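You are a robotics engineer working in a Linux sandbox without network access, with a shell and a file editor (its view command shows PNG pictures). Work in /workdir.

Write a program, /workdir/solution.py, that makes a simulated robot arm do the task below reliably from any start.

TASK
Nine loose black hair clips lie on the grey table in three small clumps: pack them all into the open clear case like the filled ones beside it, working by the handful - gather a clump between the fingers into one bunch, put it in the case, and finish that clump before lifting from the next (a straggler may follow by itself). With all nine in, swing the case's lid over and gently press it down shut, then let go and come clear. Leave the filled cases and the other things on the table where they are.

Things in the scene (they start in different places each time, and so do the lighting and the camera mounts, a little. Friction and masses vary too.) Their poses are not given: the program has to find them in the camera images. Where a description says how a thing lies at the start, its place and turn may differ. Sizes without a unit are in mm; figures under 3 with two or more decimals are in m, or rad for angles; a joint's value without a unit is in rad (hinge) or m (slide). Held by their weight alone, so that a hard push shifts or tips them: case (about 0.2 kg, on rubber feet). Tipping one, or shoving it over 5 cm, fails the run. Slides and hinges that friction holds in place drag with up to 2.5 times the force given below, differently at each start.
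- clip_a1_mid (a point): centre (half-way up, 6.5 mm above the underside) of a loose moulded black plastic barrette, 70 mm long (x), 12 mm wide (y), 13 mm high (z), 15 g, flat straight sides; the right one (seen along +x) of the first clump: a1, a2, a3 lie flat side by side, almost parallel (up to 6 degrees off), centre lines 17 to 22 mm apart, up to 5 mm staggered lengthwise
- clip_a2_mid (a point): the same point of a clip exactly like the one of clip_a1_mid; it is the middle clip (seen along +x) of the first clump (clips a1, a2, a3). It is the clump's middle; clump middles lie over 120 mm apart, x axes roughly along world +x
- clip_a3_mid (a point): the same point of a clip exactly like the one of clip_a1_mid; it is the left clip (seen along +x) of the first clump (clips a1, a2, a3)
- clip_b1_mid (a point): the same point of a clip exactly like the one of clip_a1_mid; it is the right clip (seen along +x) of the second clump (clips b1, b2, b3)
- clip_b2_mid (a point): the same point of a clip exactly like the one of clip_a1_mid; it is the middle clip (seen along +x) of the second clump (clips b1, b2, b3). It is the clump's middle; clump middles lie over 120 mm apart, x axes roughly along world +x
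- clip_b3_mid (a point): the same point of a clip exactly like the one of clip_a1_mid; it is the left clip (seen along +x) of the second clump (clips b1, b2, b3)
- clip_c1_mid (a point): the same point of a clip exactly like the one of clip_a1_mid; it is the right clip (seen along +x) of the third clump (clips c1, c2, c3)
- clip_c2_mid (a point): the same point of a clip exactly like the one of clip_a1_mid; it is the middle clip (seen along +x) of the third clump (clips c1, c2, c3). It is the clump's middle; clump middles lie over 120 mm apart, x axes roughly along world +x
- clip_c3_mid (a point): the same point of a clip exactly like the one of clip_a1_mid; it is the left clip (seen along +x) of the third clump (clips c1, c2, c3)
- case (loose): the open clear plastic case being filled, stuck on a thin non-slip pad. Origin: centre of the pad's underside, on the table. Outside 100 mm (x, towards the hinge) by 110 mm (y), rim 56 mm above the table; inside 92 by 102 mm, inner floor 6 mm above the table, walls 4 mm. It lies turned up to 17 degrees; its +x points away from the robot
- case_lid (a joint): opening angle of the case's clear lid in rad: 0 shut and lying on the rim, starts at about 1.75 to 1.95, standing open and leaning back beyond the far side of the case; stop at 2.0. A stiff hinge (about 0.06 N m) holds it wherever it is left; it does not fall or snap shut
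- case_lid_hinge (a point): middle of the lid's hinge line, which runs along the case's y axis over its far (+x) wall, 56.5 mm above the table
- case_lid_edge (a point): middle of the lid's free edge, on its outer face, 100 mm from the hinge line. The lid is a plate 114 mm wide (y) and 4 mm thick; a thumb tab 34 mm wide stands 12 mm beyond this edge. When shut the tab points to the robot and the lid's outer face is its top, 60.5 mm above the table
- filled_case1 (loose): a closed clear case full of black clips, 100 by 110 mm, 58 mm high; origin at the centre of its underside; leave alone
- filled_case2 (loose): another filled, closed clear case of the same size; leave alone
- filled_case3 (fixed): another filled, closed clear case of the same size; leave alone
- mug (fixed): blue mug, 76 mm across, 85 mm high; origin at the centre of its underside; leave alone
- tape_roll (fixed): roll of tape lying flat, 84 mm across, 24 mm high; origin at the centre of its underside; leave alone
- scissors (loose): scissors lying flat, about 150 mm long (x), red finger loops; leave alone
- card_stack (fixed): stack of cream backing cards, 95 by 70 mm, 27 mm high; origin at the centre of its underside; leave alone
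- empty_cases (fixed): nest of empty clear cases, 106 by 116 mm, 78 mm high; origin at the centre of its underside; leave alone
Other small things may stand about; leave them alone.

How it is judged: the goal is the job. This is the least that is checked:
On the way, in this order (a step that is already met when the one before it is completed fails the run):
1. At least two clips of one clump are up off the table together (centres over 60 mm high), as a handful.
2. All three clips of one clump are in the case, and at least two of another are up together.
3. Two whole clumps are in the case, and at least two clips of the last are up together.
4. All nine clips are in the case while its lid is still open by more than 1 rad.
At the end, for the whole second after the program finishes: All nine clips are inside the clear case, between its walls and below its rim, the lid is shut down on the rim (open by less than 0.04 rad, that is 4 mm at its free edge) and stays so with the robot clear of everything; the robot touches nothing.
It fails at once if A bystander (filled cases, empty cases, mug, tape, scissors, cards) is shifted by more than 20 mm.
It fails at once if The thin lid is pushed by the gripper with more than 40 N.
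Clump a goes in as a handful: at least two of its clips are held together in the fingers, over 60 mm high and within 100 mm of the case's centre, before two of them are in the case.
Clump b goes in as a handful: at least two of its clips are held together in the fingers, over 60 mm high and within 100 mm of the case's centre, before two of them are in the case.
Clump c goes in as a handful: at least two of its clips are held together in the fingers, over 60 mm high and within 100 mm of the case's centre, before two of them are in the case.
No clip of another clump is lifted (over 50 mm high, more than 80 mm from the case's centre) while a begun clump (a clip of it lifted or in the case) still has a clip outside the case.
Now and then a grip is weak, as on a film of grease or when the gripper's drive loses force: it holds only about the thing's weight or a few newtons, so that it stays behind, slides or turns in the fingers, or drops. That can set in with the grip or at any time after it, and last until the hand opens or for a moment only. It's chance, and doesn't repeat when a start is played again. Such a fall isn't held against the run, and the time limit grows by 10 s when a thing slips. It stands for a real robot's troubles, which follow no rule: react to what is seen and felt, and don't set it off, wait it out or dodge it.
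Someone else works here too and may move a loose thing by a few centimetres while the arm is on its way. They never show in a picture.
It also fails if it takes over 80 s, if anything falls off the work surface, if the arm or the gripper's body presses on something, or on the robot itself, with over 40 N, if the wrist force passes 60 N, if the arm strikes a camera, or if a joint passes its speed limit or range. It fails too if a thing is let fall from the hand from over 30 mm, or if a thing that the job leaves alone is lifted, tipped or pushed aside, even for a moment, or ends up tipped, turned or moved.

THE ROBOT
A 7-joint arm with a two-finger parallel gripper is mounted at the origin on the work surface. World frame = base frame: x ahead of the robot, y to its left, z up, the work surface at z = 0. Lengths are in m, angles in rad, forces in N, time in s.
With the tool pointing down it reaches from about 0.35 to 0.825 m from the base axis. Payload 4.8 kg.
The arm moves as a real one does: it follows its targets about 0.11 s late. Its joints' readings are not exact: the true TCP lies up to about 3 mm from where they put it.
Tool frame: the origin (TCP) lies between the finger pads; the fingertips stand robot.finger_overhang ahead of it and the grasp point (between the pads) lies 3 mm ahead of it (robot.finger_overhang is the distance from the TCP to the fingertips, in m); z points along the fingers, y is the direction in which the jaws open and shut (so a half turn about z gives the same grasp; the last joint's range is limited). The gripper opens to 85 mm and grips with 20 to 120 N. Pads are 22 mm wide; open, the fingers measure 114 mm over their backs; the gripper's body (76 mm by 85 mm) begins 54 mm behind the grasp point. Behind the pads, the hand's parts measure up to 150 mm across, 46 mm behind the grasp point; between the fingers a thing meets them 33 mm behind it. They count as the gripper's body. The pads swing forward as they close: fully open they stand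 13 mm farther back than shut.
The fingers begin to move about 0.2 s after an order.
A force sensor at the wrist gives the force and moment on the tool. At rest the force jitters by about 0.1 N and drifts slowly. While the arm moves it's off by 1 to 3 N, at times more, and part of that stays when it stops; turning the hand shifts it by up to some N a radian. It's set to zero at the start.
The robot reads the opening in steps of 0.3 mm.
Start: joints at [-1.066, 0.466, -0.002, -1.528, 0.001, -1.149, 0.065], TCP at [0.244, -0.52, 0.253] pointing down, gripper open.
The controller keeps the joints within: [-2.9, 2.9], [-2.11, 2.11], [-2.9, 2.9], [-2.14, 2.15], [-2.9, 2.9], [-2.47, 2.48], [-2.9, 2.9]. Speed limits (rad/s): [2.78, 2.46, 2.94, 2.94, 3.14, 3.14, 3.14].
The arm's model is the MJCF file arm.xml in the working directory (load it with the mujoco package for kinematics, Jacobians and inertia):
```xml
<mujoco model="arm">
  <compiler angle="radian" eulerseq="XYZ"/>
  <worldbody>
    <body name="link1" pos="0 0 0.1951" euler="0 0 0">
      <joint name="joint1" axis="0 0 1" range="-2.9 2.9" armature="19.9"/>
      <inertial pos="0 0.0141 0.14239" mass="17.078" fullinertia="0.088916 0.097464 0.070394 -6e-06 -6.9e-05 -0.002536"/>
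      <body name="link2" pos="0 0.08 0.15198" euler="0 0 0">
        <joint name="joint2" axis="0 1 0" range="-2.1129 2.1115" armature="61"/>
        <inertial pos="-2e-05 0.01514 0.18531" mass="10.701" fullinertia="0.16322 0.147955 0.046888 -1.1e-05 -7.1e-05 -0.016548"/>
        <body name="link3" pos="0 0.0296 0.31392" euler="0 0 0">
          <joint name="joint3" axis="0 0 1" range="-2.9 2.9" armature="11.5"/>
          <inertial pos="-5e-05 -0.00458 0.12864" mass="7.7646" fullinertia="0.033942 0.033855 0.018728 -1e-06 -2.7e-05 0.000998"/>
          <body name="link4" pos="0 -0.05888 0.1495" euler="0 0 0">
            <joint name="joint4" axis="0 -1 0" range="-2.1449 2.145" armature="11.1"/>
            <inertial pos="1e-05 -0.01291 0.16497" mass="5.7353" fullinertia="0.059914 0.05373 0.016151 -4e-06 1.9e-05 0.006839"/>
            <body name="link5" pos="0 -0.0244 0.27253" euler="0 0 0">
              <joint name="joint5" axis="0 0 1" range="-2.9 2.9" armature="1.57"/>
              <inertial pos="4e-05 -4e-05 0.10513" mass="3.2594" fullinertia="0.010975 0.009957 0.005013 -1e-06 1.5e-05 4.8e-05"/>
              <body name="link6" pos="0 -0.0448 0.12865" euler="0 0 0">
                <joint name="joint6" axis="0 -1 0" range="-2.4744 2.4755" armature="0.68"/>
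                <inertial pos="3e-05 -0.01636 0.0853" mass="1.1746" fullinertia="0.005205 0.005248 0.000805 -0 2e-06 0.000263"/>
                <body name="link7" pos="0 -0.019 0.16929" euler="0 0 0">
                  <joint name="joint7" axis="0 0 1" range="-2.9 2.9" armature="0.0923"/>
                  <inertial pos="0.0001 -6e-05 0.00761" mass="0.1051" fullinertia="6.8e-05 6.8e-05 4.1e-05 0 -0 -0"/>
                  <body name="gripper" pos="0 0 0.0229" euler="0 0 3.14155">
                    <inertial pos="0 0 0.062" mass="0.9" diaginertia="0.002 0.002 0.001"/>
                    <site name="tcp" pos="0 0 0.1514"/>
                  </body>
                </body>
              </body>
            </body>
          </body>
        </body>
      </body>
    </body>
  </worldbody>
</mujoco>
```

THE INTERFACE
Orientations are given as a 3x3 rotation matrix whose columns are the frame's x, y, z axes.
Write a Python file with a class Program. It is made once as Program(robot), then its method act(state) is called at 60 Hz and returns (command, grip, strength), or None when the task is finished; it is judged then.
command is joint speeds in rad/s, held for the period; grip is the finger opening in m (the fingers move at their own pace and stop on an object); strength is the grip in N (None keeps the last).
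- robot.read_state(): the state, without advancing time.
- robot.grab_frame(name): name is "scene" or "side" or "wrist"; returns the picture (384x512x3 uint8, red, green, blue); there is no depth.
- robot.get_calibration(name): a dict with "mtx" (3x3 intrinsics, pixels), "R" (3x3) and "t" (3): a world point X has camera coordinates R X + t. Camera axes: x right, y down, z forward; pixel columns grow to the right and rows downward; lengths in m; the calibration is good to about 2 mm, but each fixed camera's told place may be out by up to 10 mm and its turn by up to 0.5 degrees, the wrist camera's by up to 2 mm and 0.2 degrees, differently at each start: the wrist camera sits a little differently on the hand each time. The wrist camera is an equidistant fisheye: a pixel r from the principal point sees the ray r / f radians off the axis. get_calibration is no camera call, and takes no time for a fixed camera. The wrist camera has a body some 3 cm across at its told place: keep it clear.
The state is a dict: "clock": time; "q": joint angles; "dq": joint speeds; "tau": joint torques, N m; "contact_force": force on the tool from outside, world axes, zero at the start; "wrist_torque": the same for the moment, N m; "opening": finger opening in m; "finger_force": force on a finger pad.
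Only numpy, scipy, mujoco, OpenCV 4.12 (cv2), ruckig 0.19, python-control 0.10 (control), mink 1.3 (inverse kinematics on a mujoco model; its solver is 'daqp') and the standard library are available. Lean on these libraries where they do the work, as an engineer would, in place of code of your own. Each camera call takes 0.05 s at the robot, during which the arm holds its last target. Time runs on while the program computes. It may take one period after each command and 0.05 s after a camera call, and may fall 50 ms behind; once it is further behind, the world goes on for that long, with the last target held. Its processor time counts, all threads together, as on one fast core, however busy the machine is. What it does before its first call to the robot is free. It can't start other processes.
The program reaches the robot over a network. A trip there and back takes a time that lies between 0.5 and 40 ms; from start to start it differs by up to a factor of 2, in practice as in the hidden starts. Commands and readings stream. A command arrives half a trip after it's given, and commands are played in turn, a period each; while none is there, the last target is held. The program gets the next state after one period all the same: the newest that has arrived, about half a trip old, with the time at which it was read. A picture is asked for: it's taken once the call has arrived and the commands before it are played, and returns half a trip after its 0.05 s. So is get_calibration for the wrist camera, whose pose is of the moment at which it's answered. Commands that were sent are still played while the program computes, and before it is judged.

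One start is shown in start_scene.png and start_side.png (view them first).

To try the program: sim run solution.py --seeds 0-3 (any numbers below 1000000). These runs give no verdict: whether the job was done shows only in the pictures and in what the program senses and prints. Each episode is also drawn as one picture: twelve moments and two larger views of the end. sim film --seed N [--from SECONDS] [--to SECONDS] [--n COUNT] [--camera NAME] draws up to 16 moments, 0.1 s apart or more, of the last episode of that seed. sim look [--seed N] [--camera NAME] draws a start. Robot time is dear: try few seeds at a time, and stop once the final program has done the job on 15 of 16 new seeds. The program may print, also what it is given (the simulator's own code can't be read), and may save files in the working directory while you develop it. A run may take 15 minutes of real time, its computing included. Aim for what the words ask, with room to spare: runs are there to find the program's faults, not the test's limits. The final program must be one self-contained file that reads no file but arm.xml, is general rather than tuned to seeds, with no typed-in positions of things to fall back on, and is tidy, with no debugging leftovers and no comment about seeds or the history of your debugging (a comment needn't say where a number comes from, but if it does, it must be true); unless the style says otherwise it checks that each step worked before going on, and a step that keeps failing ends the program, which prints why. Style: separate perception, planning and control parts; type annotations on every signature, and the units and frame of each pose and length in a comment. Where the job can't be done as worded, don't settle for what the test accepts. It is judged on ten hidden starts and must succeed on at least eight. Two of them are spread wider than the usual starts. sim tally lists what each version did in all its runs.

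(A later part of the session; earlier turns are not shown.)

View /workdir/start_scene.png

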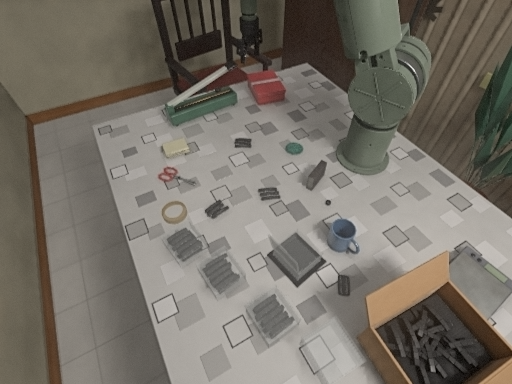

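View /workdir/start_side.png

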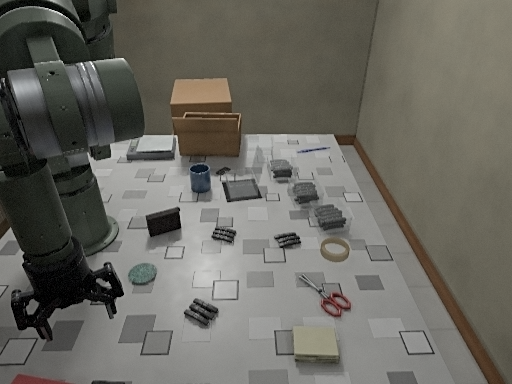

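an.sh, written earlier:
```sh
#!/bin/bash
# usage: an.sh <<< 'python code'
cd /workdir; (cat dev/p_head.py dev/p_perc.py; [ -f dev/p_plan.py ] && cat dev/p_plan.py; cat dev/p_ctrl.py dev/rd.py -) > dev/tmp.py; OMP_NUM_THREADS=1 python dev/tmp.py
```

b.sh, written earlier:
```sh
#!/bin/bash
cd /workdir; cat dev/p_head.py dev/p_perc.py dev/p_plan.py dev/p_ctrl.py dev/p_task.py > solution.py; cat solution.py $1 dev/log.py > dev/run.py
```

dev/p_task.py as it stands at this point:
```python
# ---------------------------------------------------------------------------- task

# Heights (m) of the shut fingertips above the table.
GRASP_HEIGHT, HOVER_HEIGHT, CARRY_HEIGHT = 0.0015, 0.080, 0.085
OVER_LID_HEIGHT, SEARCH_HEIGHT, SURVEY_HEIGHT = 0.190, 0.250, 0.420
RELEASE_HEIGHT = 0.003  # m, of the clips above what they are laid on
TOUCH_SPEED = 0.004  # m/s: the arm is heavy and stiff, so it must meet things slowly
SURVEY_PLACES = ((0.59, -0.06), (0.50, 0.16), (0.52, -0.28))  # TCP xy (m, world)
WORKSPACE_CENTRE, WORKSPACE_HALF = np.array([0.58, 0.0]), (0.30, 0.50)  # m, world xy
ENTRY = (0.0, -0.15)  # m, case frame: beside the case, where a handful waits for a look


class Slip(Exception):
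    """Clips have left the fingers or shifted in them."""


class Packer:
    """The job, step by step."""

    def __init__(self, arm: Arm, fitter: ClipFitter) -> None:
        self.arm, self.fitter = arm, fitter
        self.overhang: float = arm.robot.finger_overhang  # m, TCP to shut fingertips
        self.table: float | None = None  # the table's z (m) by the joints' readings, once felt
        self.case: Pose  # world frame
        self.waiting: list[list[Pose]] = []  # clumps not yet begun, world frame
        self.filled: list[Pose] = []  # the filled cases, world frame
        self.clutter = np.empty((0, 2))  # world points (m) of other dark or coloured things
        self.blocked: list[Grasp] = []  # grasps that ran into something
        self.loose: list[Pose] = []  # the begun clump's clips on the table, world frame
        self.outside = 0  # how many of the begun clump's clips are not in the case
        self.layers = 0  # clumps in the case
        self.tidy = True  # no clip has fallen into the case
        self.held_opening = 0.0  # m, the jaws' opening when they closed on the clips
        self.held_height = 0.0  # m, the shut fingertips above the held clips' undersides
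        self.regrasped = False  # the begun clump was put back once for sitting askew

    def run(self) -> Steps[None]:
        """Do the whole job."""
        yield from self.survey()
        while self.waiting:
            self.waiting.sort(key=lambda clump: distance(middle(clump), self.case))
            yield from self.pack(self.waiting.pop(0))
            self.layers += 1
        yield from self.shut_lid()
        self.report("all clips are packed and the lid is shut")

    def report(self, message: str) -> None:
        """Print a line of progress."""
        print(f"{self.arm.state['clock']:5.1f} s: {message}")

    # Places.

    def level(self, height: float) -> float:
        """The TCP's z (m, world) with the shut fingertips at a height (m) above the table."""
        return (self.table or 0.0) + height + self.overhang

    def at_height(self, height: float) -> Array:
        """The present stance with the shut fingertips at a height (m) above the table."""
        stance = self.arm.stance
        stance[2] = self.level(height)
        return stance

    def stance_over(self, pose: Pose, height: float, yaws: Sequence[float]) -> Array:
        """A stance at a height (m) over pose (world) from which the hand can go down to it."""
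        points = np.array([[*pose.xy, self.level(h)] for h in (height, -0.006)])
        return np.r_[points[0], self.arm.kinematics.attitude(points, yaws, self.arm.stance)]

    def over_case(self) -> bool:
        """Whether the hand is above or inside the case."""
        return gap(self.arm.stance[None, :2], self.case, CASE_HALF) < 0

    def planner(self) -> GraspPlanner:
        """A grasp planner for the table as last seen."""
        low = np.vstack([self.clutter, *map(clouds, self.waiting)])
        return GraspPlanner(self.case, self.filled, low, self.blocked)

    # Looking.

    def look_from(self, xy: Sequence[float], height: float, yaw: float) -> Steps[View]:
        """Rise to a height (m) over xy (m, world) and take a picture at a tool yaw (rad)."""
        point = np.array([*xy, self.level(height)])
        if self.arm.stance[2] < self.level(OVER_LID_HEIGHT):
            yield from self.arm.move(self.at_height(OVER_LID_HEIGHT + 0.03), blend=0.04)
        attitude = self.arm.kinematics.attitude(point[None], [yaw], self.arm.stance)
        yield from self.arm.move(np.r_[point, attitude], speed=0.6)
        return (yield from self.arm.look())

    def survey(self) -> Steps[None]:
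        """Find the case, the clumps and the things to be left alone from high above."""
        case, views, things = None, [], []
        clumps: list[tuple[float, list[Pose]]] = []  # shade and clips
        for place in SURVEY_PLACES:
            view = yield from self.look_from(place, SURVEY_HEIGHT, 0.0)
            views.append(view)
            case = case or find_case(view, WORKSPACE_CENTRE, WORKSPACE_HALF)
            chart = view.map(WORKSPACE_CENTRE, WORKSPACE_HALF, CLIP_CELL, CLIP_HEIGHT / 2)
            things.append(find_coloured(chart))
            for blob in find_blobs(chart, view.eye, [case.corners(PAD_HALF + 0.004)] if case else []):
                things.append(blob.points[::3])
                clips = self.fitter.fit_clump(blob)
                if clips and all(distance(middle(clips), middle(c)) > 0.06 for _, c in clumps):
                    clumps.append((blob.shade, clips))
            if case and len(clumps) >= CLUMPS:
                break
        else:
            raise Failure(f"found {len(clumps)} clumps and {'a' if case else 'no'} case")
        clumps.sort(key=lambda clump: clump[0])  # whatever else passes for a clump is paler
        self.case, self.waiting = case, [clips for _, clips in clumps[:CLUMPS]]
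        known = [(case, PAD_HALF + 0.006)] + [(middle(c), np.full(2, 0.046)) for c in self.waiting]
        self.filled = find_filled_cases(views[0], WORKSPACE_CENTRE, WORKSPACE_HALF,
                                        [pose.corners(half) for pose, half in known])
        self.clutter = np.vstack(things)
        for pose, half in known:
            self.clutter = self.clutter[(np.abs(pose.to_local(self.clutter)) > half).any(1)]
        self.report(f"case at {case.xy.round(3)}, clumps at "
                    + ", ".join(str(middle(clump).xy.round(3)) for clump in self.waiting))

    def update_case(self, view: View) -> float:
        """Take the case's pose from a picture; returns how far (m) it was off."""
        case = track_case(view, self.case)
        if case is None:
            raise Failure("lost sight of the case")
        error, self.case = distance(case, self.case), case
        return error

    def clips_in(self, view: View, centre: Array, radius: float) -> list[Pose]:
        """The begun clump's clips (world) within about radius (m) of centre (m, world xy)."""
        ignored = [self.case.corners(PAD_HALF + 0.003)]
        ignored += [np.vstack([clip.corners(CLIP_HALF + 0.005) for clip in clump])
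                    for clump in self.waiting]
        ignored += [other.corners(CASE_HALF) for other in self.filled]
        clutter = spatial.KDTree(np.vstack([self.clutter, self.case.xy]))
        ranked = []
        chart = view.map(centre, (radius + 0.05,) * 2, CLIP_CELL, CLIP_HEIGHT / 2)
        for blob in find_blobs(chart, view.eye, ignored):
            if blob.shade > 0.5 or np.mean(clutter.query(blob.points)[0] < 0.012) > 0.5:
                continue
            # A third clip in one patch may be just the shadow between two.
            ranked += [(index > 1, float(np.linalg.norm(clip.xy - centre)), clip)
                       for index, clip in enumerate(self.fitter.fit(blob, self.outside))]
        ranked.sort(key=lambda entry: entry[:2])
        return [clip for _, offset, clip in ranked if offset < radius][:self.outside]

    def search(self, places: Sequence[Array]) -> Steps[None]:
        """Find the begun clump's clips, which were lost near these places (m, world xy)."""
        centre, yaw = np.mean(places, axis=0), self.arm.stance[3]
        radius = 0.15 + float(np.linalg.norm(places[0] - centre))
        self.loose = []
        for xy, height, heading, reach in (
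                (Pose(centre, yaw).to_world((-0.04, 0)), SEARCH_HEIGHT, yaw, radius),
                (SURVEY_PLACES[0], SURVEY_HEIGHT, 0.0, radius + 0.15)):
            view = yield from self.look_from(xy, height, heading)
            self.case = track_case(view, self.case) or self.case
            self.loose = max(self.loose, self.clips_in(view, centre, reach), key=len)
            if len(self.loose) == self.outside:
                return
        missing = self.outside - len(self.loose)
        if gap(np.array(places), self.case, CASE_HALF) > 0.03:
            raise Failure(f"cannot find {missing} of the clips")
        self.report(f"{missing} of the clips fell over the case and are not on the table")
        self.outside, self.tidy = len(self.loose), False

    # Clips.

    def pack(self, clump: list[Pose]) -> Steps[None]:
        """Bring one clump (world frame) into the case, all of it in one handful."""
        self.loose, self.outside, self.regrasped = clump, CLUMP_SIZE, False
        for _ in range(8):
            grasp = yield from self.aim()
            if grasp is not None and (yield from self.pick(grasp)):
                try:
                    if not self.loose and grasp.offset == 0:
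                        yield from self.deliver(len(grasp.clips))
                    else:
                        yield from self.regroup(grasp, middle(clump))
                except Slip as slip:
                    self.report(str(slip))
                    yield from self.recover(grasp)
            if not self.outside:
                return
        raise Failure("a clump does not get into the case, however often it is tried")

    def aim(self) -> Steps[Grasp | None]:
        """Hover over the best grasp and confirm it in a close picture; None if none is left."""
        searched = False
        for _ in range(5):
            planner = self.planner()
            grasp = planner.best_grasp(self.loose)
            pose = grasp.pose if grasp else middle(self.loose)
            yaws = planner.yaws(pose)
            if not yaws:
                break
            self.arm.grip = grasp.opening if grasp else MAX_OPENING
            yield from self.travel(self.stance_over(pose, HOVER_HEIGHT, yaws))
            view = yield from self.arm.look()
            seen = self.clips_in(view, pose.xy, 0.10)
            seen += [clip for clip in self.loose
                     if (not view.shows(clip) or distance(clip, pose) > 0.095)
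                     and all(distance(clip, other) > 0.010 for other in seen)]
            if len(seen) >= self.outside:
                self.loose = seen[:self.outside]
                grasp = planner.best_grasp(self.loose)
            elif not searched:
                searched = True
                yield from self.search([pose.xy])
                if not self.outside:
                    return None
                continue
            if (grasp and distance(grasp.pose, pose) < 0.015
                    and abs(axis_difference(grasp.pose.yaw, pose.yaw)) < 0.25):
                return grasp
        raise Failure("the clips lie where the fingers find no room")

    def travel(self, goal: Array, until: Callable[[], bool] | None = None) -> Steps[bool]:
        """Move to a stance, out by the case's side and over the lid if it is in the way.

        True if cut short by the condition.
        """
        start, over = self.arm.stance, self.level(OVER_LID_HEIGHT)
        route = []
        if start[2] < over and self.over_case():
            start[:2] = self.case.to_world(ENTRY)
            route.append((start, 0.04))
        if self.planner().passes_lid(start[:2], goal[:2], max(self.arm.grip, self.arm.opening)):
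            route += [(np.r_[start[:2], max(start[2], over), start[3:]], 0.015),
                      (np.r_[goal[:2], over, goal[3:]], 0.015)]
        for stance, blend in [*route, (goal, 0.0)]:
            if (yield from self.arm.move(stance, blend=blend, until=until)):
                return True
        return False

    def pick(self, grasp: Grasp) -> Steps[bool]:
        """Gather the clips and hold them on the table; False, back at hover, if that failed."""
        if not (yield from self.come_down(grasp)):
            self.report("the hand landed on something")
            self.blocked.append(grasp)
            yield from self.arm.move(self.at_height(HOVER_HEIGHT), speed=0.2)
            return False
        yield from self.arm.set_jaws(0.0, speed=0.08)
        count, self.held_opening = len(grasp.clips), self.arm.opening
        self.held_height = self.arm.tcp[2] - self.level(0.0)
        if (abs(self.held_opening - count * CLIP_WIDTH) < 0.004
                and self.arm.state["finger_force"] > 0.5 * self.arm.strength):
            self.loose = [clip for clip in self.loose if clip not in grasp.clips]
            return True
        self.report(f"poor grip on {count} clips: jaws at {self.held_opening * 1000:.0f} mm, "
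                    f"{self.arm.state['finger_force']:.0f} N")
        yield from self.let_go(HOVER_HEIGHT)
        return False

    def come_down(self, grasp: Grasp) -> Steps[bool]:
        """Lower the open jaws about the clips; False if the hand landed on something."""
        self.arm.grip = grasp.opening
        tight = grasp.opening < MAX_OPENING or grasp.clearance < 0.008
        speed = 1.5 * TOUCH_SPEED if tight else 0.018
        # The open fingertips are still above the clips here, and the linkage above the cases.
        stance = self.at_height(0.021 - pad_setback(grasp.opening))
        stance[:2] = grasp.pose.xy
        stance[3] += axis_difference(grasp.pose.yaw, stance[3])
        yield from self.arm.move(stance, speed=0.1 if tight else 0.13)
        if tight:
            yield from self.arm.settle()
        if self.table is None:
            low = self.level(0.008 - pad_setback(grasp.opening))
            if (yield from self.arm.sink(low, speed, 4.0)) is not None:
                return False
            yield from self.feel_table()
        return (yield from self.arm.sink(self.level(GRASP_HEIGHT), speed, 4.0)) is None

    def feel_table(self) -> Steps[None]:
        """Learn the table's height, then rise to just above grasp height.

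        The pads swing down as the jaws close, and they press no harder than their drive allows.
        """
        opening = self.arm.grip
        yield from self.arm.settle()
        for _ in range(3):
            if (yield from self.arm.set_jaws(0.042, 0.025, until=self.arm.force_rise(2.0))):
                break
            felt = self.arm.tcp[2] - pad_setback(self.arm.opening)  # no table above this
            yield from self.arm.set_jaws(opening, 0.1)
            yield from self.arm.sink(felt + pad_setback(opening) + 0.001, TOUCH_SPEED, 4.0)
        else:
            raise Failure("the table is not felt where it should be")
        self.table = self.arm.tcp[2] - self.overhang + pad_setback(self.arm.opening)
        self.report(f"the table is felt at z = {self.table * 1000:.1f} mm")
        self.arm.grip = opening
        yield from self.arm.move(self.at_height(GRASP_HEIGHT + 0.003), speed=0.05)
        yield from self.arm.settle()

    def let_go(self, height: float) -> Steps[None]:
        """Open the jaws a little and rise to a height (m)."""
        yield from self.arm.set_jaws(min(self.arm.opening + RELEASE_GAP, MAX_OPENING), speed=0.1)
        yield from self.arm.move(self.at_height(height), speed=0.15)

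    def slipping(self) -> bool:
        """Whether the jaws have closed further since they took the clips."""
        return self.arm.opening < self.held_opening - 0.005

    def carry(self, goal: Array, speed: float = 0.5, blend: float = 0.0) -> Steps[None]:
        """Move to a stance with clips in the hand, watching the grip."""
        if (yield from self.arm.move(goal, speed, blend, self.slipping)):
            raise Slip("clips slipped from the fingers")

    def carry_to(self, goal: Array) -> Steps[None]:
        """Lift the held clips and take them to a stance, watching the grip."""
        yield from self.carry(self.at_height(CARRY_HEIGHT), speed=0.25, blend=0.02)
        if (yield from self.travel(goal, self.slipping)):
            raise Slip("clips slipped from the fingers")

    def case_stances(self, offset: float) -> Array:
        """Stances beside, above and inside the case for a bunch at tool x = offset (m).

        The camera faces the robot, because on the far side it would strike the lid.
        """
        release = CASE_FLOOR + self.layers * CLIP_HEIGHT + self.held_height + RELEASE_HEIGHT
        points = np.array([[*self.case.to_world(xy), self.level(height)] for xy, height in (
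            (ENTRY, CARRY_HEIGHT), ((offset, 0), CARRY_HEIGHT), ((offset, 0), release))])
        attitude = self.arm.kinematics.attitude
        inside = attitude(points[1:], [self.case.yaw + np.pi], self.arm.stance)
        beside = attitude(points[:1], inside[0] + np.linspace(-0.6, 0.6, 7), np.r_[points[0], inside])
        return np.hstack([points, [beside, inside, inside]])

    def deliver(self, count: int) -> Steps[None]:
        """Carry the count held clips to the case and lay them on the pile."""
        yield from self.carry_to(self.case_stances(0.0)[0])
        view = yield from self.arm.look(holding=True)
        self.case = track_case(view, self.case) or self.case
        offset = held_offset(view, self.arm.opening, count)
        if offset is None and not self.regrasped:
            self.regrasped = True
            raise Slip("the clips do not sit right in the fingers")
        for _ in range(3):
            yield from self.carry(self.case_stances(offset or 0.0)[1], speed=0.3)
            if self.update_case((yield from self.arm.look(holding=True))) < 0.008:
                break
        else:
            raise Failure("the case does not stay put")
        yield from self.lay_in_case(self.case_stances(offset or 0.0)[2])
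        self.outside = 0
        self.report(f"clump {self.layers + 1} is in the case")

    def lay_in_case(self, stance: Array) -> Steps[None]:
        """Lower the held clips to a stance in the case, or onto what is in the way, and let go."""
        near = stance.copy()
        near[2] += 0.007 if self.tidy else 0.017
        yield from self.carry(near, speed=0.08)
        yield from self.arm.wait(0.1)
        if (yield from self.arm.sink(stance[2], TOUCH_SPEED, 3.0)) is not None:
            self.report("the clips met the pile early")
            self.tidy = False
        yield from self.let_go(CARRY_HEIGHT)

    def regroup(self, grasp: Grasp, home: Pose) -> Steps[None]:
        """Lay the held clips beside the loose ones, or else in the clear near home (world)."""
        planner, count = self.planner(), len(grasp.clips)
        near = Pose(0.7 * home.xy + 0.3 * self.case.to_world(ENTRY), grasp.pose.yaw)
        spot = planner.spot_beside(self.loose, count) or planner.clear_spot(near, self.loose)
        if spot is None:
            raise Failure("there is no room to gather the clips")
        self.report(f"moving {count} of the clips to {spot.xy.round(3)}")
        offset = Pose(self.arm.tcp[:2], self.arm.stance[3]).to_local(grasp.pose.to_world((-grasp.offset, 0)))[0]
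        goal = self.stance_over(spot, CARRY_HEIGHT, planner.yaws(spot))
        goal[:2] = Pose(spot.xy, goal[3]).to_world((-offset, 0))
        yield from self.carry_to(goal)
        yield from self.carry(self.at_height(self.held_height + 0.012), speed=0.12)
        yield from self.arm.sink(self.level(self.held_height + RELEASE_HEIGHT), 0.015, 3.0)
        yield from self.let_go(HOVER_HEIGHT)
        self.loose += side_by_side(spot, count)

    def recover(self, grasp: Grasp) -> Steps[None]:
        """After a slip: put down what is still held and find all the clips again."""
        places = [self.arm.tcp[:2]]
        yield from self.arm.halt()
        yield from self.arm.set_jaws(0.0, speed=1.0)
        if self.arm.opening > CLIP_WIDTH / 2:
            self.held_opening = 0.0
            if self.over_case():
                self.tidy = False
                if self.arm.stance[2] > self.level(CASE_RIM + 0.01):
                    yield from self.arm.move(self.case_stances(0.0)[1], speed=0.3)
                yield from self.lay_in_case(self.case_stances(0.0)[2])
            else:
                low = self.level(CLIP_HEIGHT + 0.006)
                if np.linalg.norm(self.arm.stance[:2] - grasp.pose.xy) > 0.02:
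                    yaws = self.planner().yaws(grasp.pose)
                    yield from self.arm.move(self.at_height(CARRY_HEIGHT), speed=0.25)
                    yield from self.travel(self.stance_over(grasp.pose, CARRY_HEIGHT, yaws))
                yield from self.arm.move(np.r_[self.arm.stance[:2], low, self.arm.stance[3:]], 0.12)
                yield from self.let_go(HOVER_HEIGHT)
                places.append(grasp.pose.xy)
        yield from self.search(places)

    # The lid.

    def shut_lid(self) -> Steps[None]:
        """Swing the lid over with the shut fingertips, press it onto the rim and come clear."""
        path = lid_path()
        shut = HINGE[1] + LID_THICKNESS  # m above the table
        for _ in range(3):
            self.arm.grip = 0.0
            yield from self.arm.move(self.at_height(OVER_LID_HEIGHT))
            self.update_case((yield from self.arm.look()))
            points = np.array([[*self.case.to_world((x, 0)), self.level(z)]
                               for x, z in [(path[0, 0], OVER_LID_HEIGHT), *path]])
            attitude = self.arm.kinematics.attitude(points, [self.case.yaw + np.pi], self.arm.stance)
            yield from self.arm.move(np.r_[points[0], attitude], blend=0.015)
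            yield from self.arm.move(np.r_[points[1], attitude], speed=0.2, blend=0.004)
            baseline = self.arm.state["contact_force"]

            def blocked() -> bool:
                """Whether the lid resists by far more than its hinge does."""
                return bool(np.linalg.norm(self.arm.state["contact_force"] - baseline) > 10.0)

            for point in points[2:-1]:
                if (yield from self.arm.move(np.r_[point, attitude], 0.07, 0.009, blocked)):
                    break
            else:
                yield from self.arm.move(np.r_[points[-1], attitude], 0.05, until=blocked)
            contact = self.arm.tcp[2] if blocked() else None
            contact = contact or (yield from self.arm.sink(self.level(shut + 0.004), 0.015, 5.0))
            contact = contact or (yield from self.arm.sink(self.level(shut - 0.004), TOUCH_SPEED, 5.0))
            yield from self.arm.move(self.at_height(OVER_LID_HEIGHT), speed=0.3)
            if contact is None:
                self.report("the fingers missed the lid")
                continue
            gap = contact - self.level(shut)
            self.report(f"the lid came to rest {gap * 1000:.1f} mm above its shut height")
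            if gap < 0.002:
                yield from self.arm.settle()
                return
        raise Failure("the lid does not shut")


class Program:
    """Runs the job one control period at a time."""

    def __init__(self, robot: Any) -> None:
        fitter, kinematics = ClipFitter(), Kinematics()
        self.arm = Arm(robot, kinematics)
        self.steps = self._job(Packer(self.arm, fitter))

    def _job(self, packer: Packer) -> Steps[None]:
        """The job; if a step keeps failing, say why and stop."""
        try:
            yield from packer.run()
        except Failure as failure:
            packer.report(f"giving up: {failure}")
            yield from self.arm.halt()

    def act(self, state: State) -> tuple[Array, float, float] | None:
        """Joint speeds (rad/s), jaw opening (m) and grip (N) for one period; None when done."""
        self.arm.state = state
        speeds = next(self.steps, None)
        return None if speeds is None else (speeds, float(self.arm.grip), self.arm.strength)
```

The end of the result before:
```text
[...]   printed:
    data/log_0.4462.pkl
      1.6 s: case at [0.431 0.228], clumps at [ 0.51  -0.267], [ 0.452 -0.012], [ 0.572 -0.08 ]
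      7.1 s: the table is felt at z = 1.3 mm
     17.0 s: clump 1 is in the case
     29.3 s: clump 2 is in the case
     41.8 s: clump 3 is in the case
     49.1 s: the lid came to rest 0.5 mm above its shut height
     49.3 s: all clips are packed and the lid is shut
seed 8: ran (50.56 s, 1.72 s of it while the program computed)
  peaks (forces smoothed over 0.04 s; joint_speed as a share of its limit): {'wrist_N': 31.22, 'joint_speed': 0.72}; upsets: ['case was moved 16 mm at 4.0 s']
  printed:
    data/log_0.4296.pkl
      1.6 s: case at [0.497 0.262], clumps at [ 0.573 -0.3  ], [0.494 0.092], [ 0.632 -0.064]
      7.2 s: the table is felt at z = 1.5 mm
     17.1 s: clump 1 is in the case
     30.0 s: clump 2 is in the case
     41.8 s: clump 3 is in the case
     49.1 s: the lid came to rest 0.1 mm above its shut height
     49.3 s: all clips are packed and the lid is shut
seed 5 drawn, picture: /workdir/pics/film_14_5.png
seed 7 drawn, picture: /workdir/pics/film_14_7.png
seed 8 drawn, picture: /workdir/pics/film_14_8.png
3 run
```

```bash
cd /workdir && sim film --seed 5 --from 20 --to 29 --n 12 --camera wrist; dev/an.sh <<'E'
for k in recent(3):
    S,T=load(k); print(k,fpeaks(T,7))
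S,T=load('0.4462'); trace(T,17,29.5,15)
E
```

```text
picture: /workdir/pics/part_0_5.png
0.4462 [(7.2, 34), (36.2, 7), (48.3, 11)]
0.4296 [(1.2, 7), (7.3, 35), (31.6, 7), (48.3, 12)]
0.4724 [(1.0, 7), (7.8, 33), (23.9, 16), (55.4, 17)]
17.183 cmd [440.2 218.5 108.3] err [1.8 7.6 1.4] F [-0.7 -0.9 -0.1] o 40.5 g 85.0 ff 0.0 dq 0.004
17.433 cmd [429.8 156.2 108.3] err [ 8.5 42.8  0.7] F [-1.  -1.1  0.6] o 70.4 g 85.0 ff 0.0 dq 0.444
17.683 cmd [420.1  88.3 108. ] err [ 3.  29.7  0. ] F [-0.4 -2.3 -0.2] o 84.9 g 85.0 ff 0.0 dq 0.567
17.933 cmd [443.   56.9 107.2] err [-17.9  13.9   0.8] F [-0.1 -0.8  0.2] o 84.9 g 85.0 ff 0.0 dq 0.678
18.183 cmd [471.4  27.1 106.4] err [-15.1  14.    3.2] F [-0.3  0.5 -1.3] o 84.9 g 85.0 ff 0.0 dq 1.974
18.433 cmd [499.8  -2.6 105.6] err [-16.2  13.4   1.9] F [-2.  -0.2  3. ] o 84.9 g 85.0 ff 0.0 dq 2.119
18.683 cmd [528.2 -32.4 104.8] err [-16.   13.5   2.4] F [-1.1  1.6 -1. ] o 84.9 g 85.0 ff 0.0 dq 2.155
18.933 cmd [556.6 -62.1 104. ] err [-16.1  13.6   2.4] F [-1.6  1.3  3.7] o 84.9 g 85.0 ff 0.0 dq 1.552
19.183 cmd [570.9 -76.8 103.3] err [-3.   1.1  4.2] F [ 1.3 -1.3 -0.8] o 84.9 g 85.0 ff 0.0 dq 0.263
19.633 cmd [570.9 -76.8 103.1] err [-0.6  0.   1. ] F [-1.2  0.3  0. ] o 84.9 g 85.0 ff 0.0 dq 0.016
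19.883 cmd [571.3 -76.9  82. ] err [-0.5  0.9 15.3] F [-0.4  1.4  0.5] o 84.9 g 85.0 ff 0.0 dq 0.208
20.133 cmd [571.9 -77.   49.5] err [ 4.3  1.2 17.1] F [-1.1  2.7  1.1] o 84.9 g 85.0 ff 0.0 dq 0.244
20.383 cmd [572.3 -77.1  31.3] err [0.5 0.8 3.9] F [-0.8  0.7 -0.9] o 84.9 g 85.0 ff 0.0 dq 0.112
20.633 cmd [572.3 -77.1  28.3] err [1.1 0.3 2.6] F [-0.9 -0.1 -0. ] o 84.9 g 85.0 ff 0.0 dq 0.028
20.883 cmd [572.3 -77.1  23.8] err [2.3 0.4 4.7] F [-0.9  0.5  0.5] o 84.9 g 85.0 ff 0.0 dq 0.043
21.133 cmd [572.3 -77.1  24.8] err [ 0.1  0.2 -1.5] F [-0.8  0.4  0.3] o 84.9 g 70.2 ff 0.0 dq 0.011
21.383 cmd [572.3 -77.1  24.8] err [-0.2  0.1 -1.6] F [-0.9  0.2  0.2] o 68.3 g 50.2 ff 0.0 dq 0.007
21.633 cmd [572.3 -77.1  24.8] err [-0.1 -0.3 -1.2] F [-1.   0.3 -0.4] o 48.3 g 30.2 ff 0.0 dq 0.011
21.883 cmd [572.3 -77.1  24.8] err [ 0.9 -0.2  0.5] F [-0.7  0.2 -0.5] o 35.3 g 0.0 ff 20.3 dq 0.005
22.133 cmd [572.3 -77.1  45.4] err [  0.8   0.7 -14.8] F [-0.9 -0.  -2.1] o 35.3 g 0.0 ff 20.3 dq 0.144
22.383 cmd [572.1 -76.9  97.6] err [ -4.   -0.7 -25.4] F [-1.  -0.3 -0.5] o 35.3 g 0.0 ff 20.3 dq 0.376
22.633 cmd [551.9 -56.8 108.3] err [ 19.  -17.6   5.8] F [ 2.7 -1.2  1.3] o 35.3 g 0.0 ff 20.4 dq 0.478
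22.883 cmd [521.6 -26.6 108.3] err [ 16.9 -16.8   3.4] F [-2.8  2.4 -0.2] o 35.3 g 0.0 ff 20.3 dq 1.856
23.133 cmd [491.3   3.5 108.3] err [ 17.5 -16.3   3.6] F [-1.8 -0.  -0. ] o 35.3 g 0.0 ff 20.3 dq 2.139
23.383 cmd [461.   33.6 108.3] err [ 17.6 -16.    3.6] F [-1.4 -0.8 -0.4] o 35.3 g 0.0 ff 20.3 dq 2.106
23.633 cmd [430.7  63.7 108.3] err [ 17.7 -15.7   3.3] F [-0.7 -1.9  1.6] o 35.3 g 0.0 ff 20.3 dq 1.392
23.883 cmd [416.7  77.6 108.3] err [ 3.6 -2.7  2.3] F [-1.9 -0.4 -0.2] o 35.3 g 0.0 ff 20.3 dq 0.186
24.183 cmd [416.7  78.  108.3] err [2.3 0.  2.5] F [-0.6 -1.1 -0.3] o 35.3 g 0.0 ff 20.3 dq 0.008
24.433 cmd [421.5 110.8 108.3] err [ -4.9 -27.   -0.1] F [-1.9 -3.3  0.4] o 35.3 g 0.0 ff 20.3 dq 0.261
24.683 cmd [432.2 184.  108.3] err [ -8.3 -41.2  -1.6] F [-2.4 -1.7  0.1] o 35.3 g 0.0 ff 20.3 dq 0.568
24.933 cmd [438.2 225.6 108.3] err [ -2.8 -14.7  -0.3] F [-0.1  1.  -1.7] o 35.3 g 0.0 ff 20.3 dq 0.295
25.183 cmd [438.4 226.8 108.3] err [-0.5 -1.  -0.6] F [-0.8 -0.8 -0.4] o 35.3 g 0.0 ff 20.3 dq 0.014
25.542 cmd [438.3 226.8 100.8] err [-0.2  0.3  7. ] F [-0.7 -1.1  0.7] o 35.3 g 0.0 ff 20.3 dq 0.028
25.792 cmd [438.1 226.5  80.8] err [ 4.2  3.3 13.8] F [-1.1  0.   0.2] o 35.3 g 0.0 ff 20.3 dq 0.180
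26.042 cmd [437.9 226.3  60.9] err [1.1 0.3 8.8] F [-0.5 -0.9 -1.1] o 35.3 g 0.0 ff 20.3 dq 0.161
26.292 cmd [437.8 226.2  54.3] err [1.1 0.5 1.8] F [-1.3 -1.3 -0.6] o 35.3 g 0.0 ff 20.3 dq 0.035
26.542 cmd [437.8 226.2  53.6] err [1.  0.2 1.3] F [-0.4 -1.  -0.4] o 35.3 g 0.0 ff 20.3 dq 0.007
26.792 cmd [437.8 226.2  52.6] err [1.1 0.6 2. ] F [-0.6 -0.8 -0.5] o 35.3 g 0.0 ff 20.3 dq 0.008
27.042 cmd [437.8 226.2  51.6] err [0.6 0.3 1.1] F [-0.7 -1.  -0.8] o 35.3 g 0.0 ff 20.3 dq 0.016
27.292 cmd [437.8 226.2  50.6] err [0.7 0.  1. ] F [-0.4 -1.2 -0.5] o 35.3 g 0.0 ff 20.3 dq 0.007
27.542 cmd [437.8 226.2  49.6] err [0.6 0.3 1.1] F [-0.6 -1.1 -0.6] o 35.3 g 0.0 ff 20.3 dq 0.009
27.792 cmd [437.8 226.2  48.6] err [0.3 0.8 0.9] F [-0.6 -1.4 -0.3] o 35.3 g 0.0 ff 20.3 dq 0.009
28.042 cmd [437.8 226.2  47.6] err [0.5 0.6 0.9] F [-0.5 -1.1 -0.3] o 35.3 g 0.0 ff 20.3 dq 0.009
28.292 cmd [437.8 226.2  47.3] err [0.6 0.3 0.2] F [-0.3 -0.5 -0.1] o 35.3 g 40.3 ff 20.3 dq 0.008
28.542 cmd [437.8 226.2  47.3] err [0.6 0.3 0.1] F [-0.6 -0.9  0.4] o 40.2 g 40.3 ff 0.0 dq 0.001
28.792 cmd [437.8 226.2  54.3] err [ 0.6  0.3 -6.9] F [-0.5 -0.9 -0.1] o 40.5 g 40.3 ff 0.0 dq 0.021
29.042 cmd [437.8 226.2  90.3] err [ -1.9  -1.8 -21.1] F [ 0.4 -1.  -0.1] o 40.5 g 40.3 ff 0.0 dq 0.306
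29.292 cmd [437.8 226.2 108.3] err [-0.8 -1.8 -2.3] F [-0.4 -0.4  0.7] o 40.5 g 40.3 ff 0.0 dq 0.136
```

View /workdir/pics/part_0_5.png

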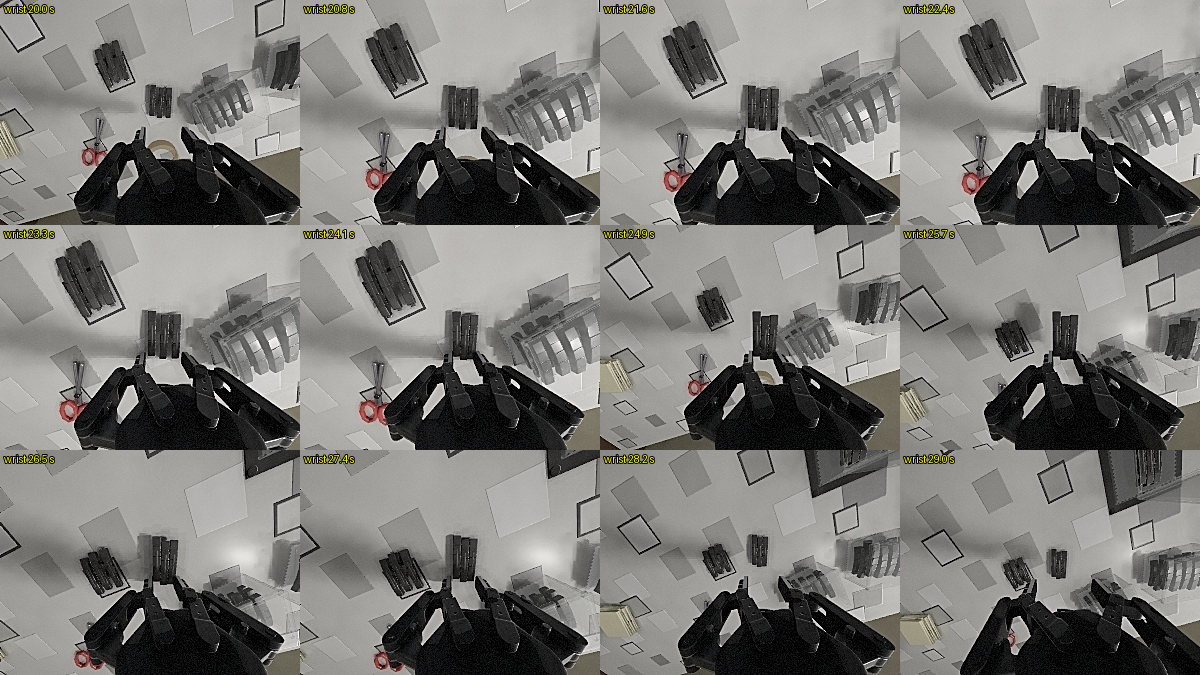

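```bash
cd /workdir && python - <<'E'
exec(open('dev/ed.py').read())
s=open('dev/p_task.py').read()
s=sub(s,"start[:2] = self.case.to_world(ENTRY)","start = self.case_stances(0.0)[0]")
s=sub(s,"yield from self.carry(near, speed=0.08)","yield from self.carry(near, speed=0.09)")
s=sub(s,"0.007 if self.tidy","0.006 if self.tidy")
open('dev/p_task.py','w').write(s)
E
cat > dev/inj.py <<'E'


_P0 = Program
import os as _os
class Program(_P0):
    """dev only: loosen the jaws once, some time after the n-th grip."""
    def __init__(s, robot):
        super().__init__(robot)
        plan=eval(open('dev/inj_plan.txt').read()); n=len(open('dev/inj_count.txt').read()); open('dev/inj_count.txt','a').write('x')
        s.which,s.delay=plan[n%len(plan)]; print('inject',s.which,s.delay); s.n=0; s.was=False; s.t0=None
    def act(s, st):
        out=super().act(st)
        now=st['finger_force']>15 and .006<st['opening']<.04 and s.arm.grip<st['opening']-.005
        if now and not s.was:
            s.n+=1
            if s.n==s.which: s.t0=st['clock']+s.delay; s.o=st['opening']
        s.was=now
        if out and s.t0 and s.t0<st['clock']<s.t0+.2: return out[0],s.o+.003,out[2]
        return out
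E
echo "[(1,1.0),(2,0.15),(3,3.3)]" > dev/inj_plan.txt; : > dev/inj_count.txt; dev/b.sh dev/inj.py; for s in 9 10 11; do sim run dev/run.py --seeds $s; done
```

```text
seed 9: ran (56.4 s, 1.77 s of it while the program computed)
  peaks (forces smoothed over 0.04 s; joint_speed as a share of its limit): {'wrist_N': 31.85, 'joint_speed': 0.74}; upsets: ['case was moved 22 mm at 17.7 s']
  printed:
    data/log_0.4524.pkl
    inject 1 1.0
      1.6 s: case at [0.387 0.235], clumps at [ 0.632 -0.215], [ 0.479 -0.025], [ 0.528 -0.142]
      6.9 s: the table is felt at z = 1.3 mm
     10.2 s: clips slipped from the fingers
     25.8 s: clump 1 is in the case
     36.6 s: clump 2 is in the case
     47.4 s: clump 3 is in the case
     54.8 s: the lid came to rest 0.4 mm above its shut height
     55.1 s: all clips are packed and the lid is shut
seed 9 drawn, picture: /workdir/pics/film_15_9.png
1 run
seed 10: ran (54.78 s, 1.79 s of it while the program computed)
  peaks (forces smoothed over 0.04 s; joint_speed as a share of its limit): {'wrist_N': 31.51, 'joint_speed': 0.7}
  printed:
    data/log_0.4637.pkl
    inject 2 0.15
      1.6 s: case at [0.576 0.129], clumps at [ 0.602 -0.217], [ 0.467 -0.137], [ 0.474 -0.014]
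      7.0 s: the table is felt at z = 1.4 mm
     16.5 s: clump 1 is in the case
     22.2 s: clips slipped from the fingers
     35.4 s: clump 2 is in the case
     46.1 s: clump 3 is in the case
     53.3 s: the lid came to rest 0.9 mm above its shut height
     53.5 s: all clips are packed and the lid is shut
seed 10 drawn, picture: /workdir/pics/film_16_10.png
1 run
seed 11: ran (49.19 s, 2.62 s of it while the program computed)
  peaks (forces smoothed over 0.04 s; joint_speed as a share of its limit): {'wrist_N': 30.95, 'joint_speed': 0.7}
  printed:
    data/log_0.4286.pkl
    inject 3 3.3
      1.6 s: case at [0.546 0.328], clumps at [ 0.39  -0.252], [0.462 0.006], [ 0.634 -0.184]
      7.2 s: the table is felt at z = 1.3 mm
     16.8 s: clump 1 is in the case
     28.2 s: clump 2 is in the case
     37.2 s: clips slipped from the fingers
     41.1 s: 2 of the clips fell over the case and are not on the table
     47.7 s: giving up: cannot find 1 of the clips
seed 11 drawn, picture: /workdir/pics/film_17_11.png
1 run
```

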